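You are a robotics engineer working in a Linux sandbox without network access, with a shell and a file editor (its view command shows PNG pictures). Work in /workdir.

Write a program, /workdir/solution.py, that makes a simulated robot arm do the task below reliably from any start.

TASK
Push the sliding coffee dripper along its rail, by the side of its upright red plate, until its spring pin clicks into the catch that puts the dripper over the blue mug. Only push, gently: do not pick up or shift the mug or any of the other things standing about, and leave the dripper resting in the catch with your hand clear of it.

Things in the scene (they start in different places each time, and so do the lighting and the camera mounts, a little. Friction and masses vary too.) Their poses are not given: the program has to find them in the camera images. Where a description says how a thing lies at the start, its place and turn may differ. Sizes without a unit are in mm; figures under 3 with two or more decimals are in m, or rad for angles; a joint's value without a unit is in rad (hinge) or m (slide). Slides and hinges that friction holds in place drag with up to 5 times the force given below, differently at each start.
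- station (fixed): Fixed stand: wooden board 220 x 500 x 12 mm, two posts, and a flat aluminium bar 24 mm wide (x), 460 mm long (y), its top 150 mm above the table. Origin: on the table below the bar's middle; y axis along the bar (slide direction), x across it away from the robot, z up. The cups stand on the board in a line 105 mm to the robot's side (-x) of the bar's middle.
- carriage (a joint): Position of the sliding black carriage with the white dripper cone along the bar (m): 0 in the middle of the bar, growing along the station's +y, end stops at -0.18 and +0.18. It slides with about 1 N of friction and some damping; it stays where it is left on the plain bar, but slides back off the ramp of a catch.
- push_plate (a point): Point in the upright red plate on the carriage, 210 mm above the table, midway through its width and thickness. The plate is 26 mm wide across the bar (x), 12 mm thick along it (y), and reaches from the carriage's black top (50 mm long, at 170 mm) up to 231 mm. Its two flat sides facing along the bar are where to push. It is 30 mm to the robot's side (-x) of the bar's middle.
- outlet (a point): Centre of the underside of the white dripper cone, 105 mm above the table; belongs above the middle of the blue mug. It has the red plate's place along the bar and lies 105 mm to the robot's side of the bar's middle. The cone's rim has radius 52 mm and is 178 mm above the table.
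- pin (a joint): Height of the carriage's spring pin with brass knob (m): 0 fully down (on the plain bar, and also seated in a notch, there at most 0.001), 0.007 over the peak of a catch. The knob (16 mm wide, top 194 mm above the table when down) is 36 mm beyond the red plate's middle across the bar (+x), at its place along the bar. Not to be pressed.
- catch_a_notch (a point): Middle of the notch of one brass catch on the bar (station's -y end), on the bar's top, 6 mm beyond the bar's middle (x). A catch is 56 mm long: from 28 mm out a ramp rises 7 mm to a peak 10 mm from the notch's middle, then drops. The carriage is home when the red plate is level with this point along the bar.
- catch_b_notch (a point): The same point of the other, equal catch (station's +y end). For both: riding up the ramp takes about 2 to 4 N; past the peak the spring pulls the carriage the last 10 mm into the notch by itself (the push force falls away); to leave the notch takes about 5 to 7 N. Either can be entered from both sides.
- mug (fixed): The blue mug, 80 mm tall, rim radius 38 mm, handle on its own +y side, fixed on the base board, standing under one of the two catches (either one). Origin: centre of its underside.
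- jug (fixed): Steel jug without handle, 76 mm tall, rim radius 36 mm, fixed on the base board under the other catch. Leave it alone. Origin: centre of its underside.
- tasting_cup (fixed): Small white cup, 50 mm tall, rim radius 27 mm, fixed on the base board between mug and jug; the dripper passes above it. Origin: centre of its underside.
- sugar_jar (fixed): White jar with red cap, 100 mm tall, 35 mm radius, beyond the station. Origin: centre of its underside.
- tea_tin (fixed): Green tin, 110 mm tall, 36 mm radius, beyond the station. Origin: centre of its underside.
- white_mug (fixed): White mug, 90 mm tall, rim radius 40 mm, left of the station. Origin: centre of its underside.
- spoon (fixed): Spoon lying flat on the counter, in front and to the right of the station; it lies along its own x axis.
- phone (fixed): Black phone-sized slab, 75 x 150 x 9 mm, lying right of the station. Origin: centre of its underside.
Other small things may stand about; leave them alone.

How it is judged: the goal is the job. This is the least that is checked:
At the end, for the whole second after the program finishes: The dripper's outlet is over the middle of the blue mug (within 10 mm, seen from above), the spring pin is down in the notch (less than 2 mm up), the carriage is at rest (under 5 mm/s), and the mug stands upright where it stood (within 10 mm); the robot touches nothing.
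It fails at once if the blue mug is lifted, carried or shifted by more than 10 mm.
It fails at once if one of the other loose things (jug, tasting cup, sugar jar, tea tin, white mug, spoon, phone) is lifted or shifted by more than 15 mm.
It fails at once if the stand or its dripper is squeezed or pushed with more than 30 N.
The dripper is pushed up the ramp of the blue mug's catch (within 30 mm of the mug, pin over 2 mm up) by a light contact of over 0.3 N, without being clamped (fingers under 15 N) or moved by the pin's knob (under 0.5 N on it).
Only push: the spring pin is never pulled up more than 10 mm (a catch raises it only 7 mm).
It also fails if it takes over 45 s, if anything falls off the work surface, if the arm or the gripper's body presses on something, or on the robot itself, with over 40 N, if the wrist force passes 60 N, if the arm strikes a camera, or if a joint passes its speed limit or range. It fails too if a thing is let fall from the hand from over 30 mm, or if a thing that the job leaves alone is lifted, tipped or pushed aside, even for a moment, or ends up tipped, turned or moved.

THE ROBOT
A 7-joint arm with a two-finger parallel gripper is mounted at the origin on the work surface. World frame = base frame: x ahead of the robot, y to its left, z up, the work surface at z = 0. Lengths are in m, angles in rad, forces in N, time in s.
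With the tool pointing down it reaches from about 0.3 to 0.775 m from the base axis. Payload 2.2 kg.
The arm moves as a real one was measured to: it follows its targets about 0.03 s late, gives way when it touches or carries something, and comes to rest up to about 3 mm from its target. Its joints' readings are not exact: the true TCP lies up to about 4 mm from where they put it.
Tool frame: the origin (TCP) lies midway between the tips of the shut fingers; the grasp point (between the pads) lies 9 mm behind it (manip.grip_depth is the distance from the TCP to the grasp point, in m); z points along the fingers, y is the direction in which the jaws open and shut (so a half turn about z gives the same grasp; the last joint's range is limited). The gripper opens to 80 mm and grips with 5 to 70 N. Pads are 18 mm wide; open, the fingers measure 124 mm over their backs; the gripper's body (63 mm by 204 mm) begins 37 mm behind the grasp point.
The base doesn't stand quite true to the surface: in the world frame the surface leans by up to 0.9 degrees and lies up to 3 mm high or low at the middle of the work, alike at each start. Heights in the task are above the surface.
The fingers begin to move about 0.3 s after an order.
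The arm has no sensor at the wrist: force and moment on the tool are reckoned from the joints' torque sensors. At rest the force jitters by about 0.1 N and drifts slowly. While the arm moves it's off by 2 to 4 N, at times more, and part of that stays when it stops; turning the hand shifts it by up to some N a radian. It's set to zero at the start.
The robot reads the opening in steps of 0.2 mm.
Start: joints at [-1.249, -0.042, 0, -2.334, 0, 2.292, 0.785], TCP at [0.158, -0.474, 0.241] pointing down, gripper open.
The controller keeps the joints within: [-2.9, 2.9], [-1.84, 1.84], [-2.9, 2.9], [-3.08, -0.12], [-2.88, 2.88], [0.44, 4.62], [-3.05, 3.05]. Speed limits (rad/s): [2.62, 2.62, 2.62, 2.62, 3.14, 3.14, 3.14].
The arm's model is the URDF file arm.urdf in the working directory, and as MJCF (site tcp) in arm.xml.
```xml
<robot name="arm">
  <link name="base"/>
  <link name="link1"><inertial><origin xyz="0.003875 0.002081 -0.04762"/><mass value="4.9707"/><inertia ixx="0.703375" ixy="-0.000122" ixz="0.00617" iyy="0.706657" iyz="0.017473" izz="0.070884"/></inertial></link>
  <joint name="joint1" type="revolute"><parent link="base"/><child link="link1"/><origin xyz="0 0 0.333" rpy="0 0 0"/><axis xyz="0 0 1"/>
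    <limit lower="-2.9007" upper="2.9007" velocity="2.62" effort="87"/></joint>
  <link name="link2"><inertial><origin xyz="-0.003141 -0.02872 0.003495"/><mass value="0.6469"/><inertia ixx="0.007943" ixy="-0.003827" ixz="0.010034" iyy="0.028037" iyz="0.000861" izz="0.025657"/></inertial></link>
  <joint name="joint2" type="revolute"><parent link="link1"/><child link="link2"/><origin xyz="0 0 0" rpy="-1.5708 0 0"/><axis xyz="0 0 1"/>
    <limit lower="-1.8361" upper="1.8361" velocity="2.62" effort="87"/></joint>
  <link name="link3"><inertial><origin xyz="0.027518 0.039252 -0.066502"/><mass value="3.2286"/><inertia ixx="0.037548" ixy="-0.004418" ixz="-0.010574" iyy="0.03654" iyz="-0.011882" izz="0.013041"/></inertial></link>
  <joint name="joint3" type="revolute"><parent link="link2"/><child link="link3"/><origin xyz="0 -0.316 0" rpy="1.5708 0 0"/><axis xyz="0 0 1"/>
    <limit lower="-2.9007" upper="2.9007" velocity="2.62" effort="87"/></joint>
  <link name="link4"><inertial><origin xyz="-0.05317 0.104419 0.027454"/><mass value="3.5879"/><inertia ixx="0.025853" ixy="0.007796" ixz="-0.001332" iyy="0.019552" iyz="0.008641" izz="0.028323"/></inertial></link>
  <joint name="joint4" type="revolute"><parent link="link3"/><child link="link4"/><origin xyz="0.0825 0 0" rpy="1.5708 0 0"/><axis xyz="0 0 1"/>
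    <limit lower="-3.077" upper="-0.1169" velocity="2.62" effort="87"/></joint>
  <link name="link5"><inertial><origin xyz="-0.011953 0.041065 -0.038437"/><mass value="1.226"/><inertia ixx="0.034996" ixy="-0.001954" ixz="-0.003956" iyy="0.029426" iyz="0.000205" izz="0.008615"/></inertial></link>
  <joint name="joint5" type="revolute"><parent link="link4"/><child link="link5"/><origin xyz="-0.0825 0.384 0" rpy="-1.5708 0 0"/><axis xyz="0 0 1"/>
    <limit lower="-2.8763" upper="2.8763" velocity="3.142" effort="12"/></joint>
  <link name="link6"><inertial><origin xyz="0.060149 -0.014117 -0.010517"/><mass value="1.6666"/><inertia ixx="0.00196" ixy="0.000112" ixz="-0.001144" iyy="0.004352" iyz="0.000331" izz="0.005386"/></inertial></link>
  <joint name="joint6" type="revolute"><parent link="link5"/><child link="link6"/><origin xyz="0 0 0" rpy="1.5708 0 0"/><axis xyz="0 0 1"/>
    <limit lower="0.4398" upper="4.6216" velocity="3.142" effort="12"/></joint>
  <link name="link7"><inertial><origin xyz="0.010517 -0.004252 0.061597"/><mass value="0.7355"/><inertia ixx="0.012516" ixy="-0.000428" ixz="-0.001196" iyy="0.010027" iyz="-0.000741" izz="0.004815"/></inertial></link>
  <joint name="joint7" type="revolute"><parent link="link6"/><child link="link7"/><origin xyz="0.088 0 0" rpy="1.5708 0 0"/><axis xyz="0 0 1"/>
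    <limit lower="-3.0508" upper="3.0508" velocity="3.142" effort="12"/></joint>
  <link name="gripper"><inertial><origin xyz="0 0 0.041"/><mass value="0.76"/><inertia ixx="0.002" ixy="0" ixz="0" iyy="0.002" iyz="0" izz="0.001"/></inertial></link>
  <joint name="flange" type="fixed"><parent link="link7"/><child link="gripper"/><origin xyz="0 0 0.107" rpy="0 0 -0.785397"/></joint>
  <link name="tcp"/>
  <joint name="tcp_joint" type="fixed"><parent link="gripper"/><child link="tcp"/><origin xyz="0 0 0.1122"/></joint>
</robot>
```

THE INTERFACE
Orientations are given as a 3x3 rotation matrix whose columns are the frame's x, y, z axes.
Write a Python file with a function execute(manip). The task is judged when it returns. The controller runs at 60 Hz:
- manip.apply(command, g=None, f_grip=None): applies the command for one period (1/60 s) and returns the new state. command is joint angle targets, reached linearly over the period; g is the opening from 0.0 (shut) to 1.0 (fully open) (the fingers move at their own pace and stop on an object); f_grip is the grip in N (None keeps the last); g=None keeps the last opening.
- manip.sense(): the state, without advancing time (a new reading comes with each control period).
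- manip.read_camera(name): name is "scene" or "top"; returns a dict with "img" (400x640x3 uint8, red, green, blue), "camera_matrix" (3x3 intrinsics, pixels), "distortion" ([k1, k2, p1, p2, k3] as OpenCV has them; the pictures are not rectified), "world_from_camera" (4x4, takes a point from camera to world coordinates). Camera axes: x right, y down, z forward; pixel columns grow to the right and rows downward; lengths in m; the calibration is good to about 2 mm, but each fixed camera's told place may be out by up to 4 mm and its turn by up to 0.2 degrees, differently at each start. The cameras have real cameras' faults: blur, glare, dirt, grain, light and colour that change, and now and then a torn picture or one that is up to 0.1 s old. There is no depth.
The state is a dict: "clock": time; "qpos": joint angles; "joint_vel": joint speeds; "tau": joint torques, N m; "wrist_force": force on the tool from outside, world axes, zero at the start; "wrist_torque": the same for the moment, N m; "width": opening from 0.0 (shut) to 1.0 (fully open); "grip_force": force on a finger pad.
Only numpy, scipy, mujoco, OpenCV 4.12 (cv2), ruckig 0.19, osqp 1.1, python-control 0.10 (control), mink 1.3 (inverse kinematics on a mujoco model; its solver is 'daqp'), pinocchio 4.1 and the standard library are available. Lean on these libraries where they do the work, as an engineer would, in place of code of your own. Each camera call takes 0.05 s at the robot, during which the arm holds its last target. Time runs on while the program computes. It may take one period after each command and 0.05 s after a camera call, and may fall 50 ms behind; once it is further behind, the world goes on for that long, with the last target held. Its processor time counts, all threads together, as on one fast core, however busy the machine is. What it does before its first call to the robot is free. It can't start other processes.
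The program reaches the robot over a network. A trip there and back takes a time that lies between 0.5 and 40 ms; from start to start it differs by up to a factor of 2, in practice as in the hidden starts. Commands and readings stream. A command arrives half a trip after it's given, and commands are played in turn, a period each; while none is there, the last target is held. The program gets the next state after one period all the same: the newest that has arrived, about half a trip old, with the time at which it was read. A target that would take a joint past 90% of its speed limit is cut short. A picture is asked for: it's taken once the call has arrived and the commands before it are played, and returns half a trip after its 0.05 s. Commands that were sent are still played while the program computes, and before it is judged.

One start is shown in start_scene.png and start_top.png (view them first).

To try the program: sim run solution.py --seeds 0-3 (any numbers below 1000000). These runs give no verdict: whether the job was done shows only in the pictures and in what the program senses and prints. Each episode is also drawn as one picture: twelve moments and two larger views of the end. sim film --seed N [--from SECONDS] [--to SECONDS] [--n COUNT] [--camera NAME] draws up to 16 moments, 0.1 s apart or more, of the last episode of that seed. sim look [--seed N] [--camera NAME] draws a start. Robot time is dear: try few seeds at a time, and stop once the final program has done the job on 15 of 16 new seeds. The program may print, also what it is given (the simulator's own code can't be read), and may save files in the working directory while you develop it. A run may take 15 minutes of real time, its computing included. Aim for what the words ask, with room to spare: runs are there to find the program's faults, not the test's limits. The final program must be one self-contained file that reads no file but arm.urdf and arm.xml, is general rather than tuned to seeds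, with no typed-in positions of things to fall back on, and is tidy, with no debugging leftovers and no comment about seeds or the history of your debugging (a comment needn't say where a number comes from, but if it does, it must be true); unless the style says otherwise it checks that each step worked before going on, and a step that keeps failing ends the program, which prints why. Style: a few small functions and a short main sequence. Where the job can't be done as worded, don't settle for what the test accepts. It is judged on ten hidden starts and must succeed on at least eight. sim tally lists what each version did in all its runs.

View /workdir/start_scene.png

View /workdir/start_top.png

```bash
cd /workdir; ls -la; cat arm.xml; sim --help; nproc
```

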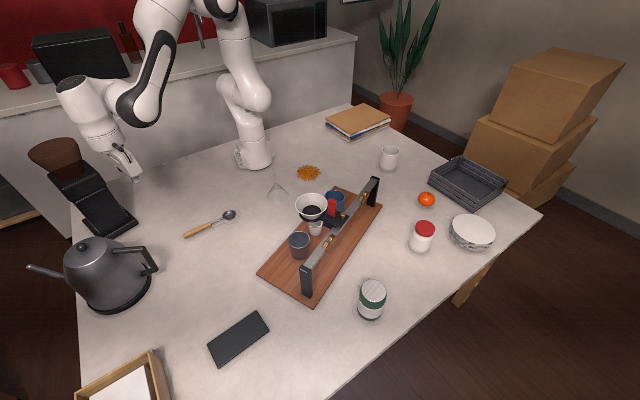

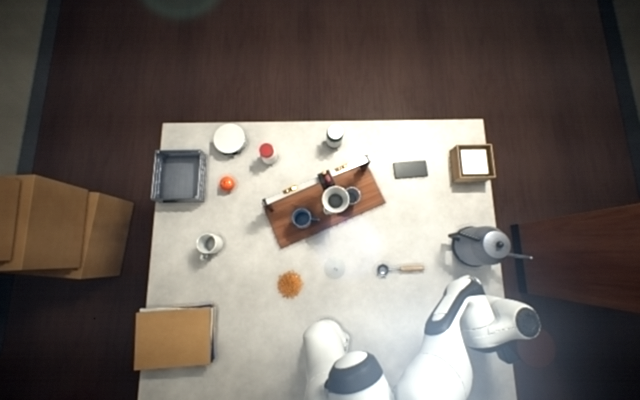

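```text
total 660
drwxr-xr-x  3 agent agent   4096 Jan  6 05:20 .
drwxr-xr-x 23 root  root    4096 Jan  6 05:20 ..
-rw-r--r--  1 agent agent   3568 Jan  1  1970 arm.urdf
-rw-r--r--  1 agent agent   2535 Jan  1  1970 arm.xml
drwxr-xr-x  2 agent agent   4096 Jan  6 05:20 pics
-rw-r--r--  1 agent agent 379564 Jan  1  1970 start_scene.png
-rw-r--r--  1 agent agent 271913 Jan  1  1970 start_top.png
<mujoco model="arm">
  <compiler angle="radian" eulerseq="XYZ"/>
  <worldbody>
    <body name="link1" pos="0 0 0.333" euler="0 0 0">
      <joint name="joint1" axis="0 0 1" range="-2.9007 2.9007" armature="0.152"/>
      <inertial pos="0.003875 0.002081 -0.04762" mass="4.9707" fullinertia="0.703375 0.706657 0.070884 -0.000122 0.00617 0.017473"/>
      <body name="link2" pos="0 0 0" euler="-1.5708 0 0">
        <joint name="joint2" axis="0 0 1" range="-1.8361 1.8361" armature="0.056"/>
        <inertial pos="-0.003141 -0.02872 0.003495" mass="0.6469" fullinertia="0.007943 0.028037 0.025657 -0.003827 0.010034 0.000861"/>
        <body name="link3" pos="0 -0.316 0" euler="1.5708 0 0">
          <joint name="joint3" axis="0 0 1" range="-2.9007 2.9007" armature="0.11"/>
          <inertial pos="0.027518 0.039252 -0.066502" mass="3.2286" fullinertia="0.037548 0.03654 0.013041 -0.004418 -0.010574 -0.011882"/>
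          <body name="link4" pos="0.0825 0 0" euler="1.5708 0 0">
            <joint name="joint4" axis="0 0 1" range="-3.077 -0.1169" armature="0.195"/>
            <inertial pos="-0.05317 0.104419 0.027454" mass="3.5879" fullinertia="0.025853 0.019552 0.028323 0.007796 -0.001332 0.008641"/>
            <body name="link5" pos="-0.0825 0.384 0" euler="-1.5708 0 0">
              <joint name="joint5" axis="0 0 1" range="-2.8763 2.8763" armature="0.11"/>
              <inertial pos="-0.011953 0.041065 -0.038437" mass="1.226" fullinertia="0.034996 0.029426 0.008615 -0.001954 -0.003956 0.000205"/>
              <body name="link6" pos="0 0 0" euler="1.5708 0 0">
                <joint name="joint6" axis="0 0 1" range="0.4398 4.6216" armature="0.115"/>
                <inertial pos="0.060149 -0.014117 -0.010517" mass="1.6666" fullinertia="0.00196 0.004352 0.005386 0.000112 -0.001144 0.000331"/>
                <body name="link7" pos="0.088 0 0" euler="1.5708 0 0">
                  <joint name="joint7" axis="0 0 1" range="-3.0508 3.0508" armature="0.0372"/>
                  <inertial pos="0.010517 -0.004252 0.061597" mass="0.7355" fullinertia="0.012516 0.010027 0.004815 -0.000428 -0.001196 -0.000741"/>
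                  <body name="gripper" pos="0 0 0.107" euler="0 0 -0.785397">
                    <inertial pos="0 0 0.041" mass="0.76" diaginertia="0.002 0.002 0.001"/>
                    <site name="tcp" pos="0 0 0.1122"/>
                  </body>
                </body>
              </body>
            </body>
          </body>
        </body>
      </body>
    </body>
  </worldbody>
</mujoco>usage: sim [-h] {run,look,film,tally} ...

positional arguments:
  {run,look,film,tally}

options:
  -h, --help            show this help message and exit
4
```

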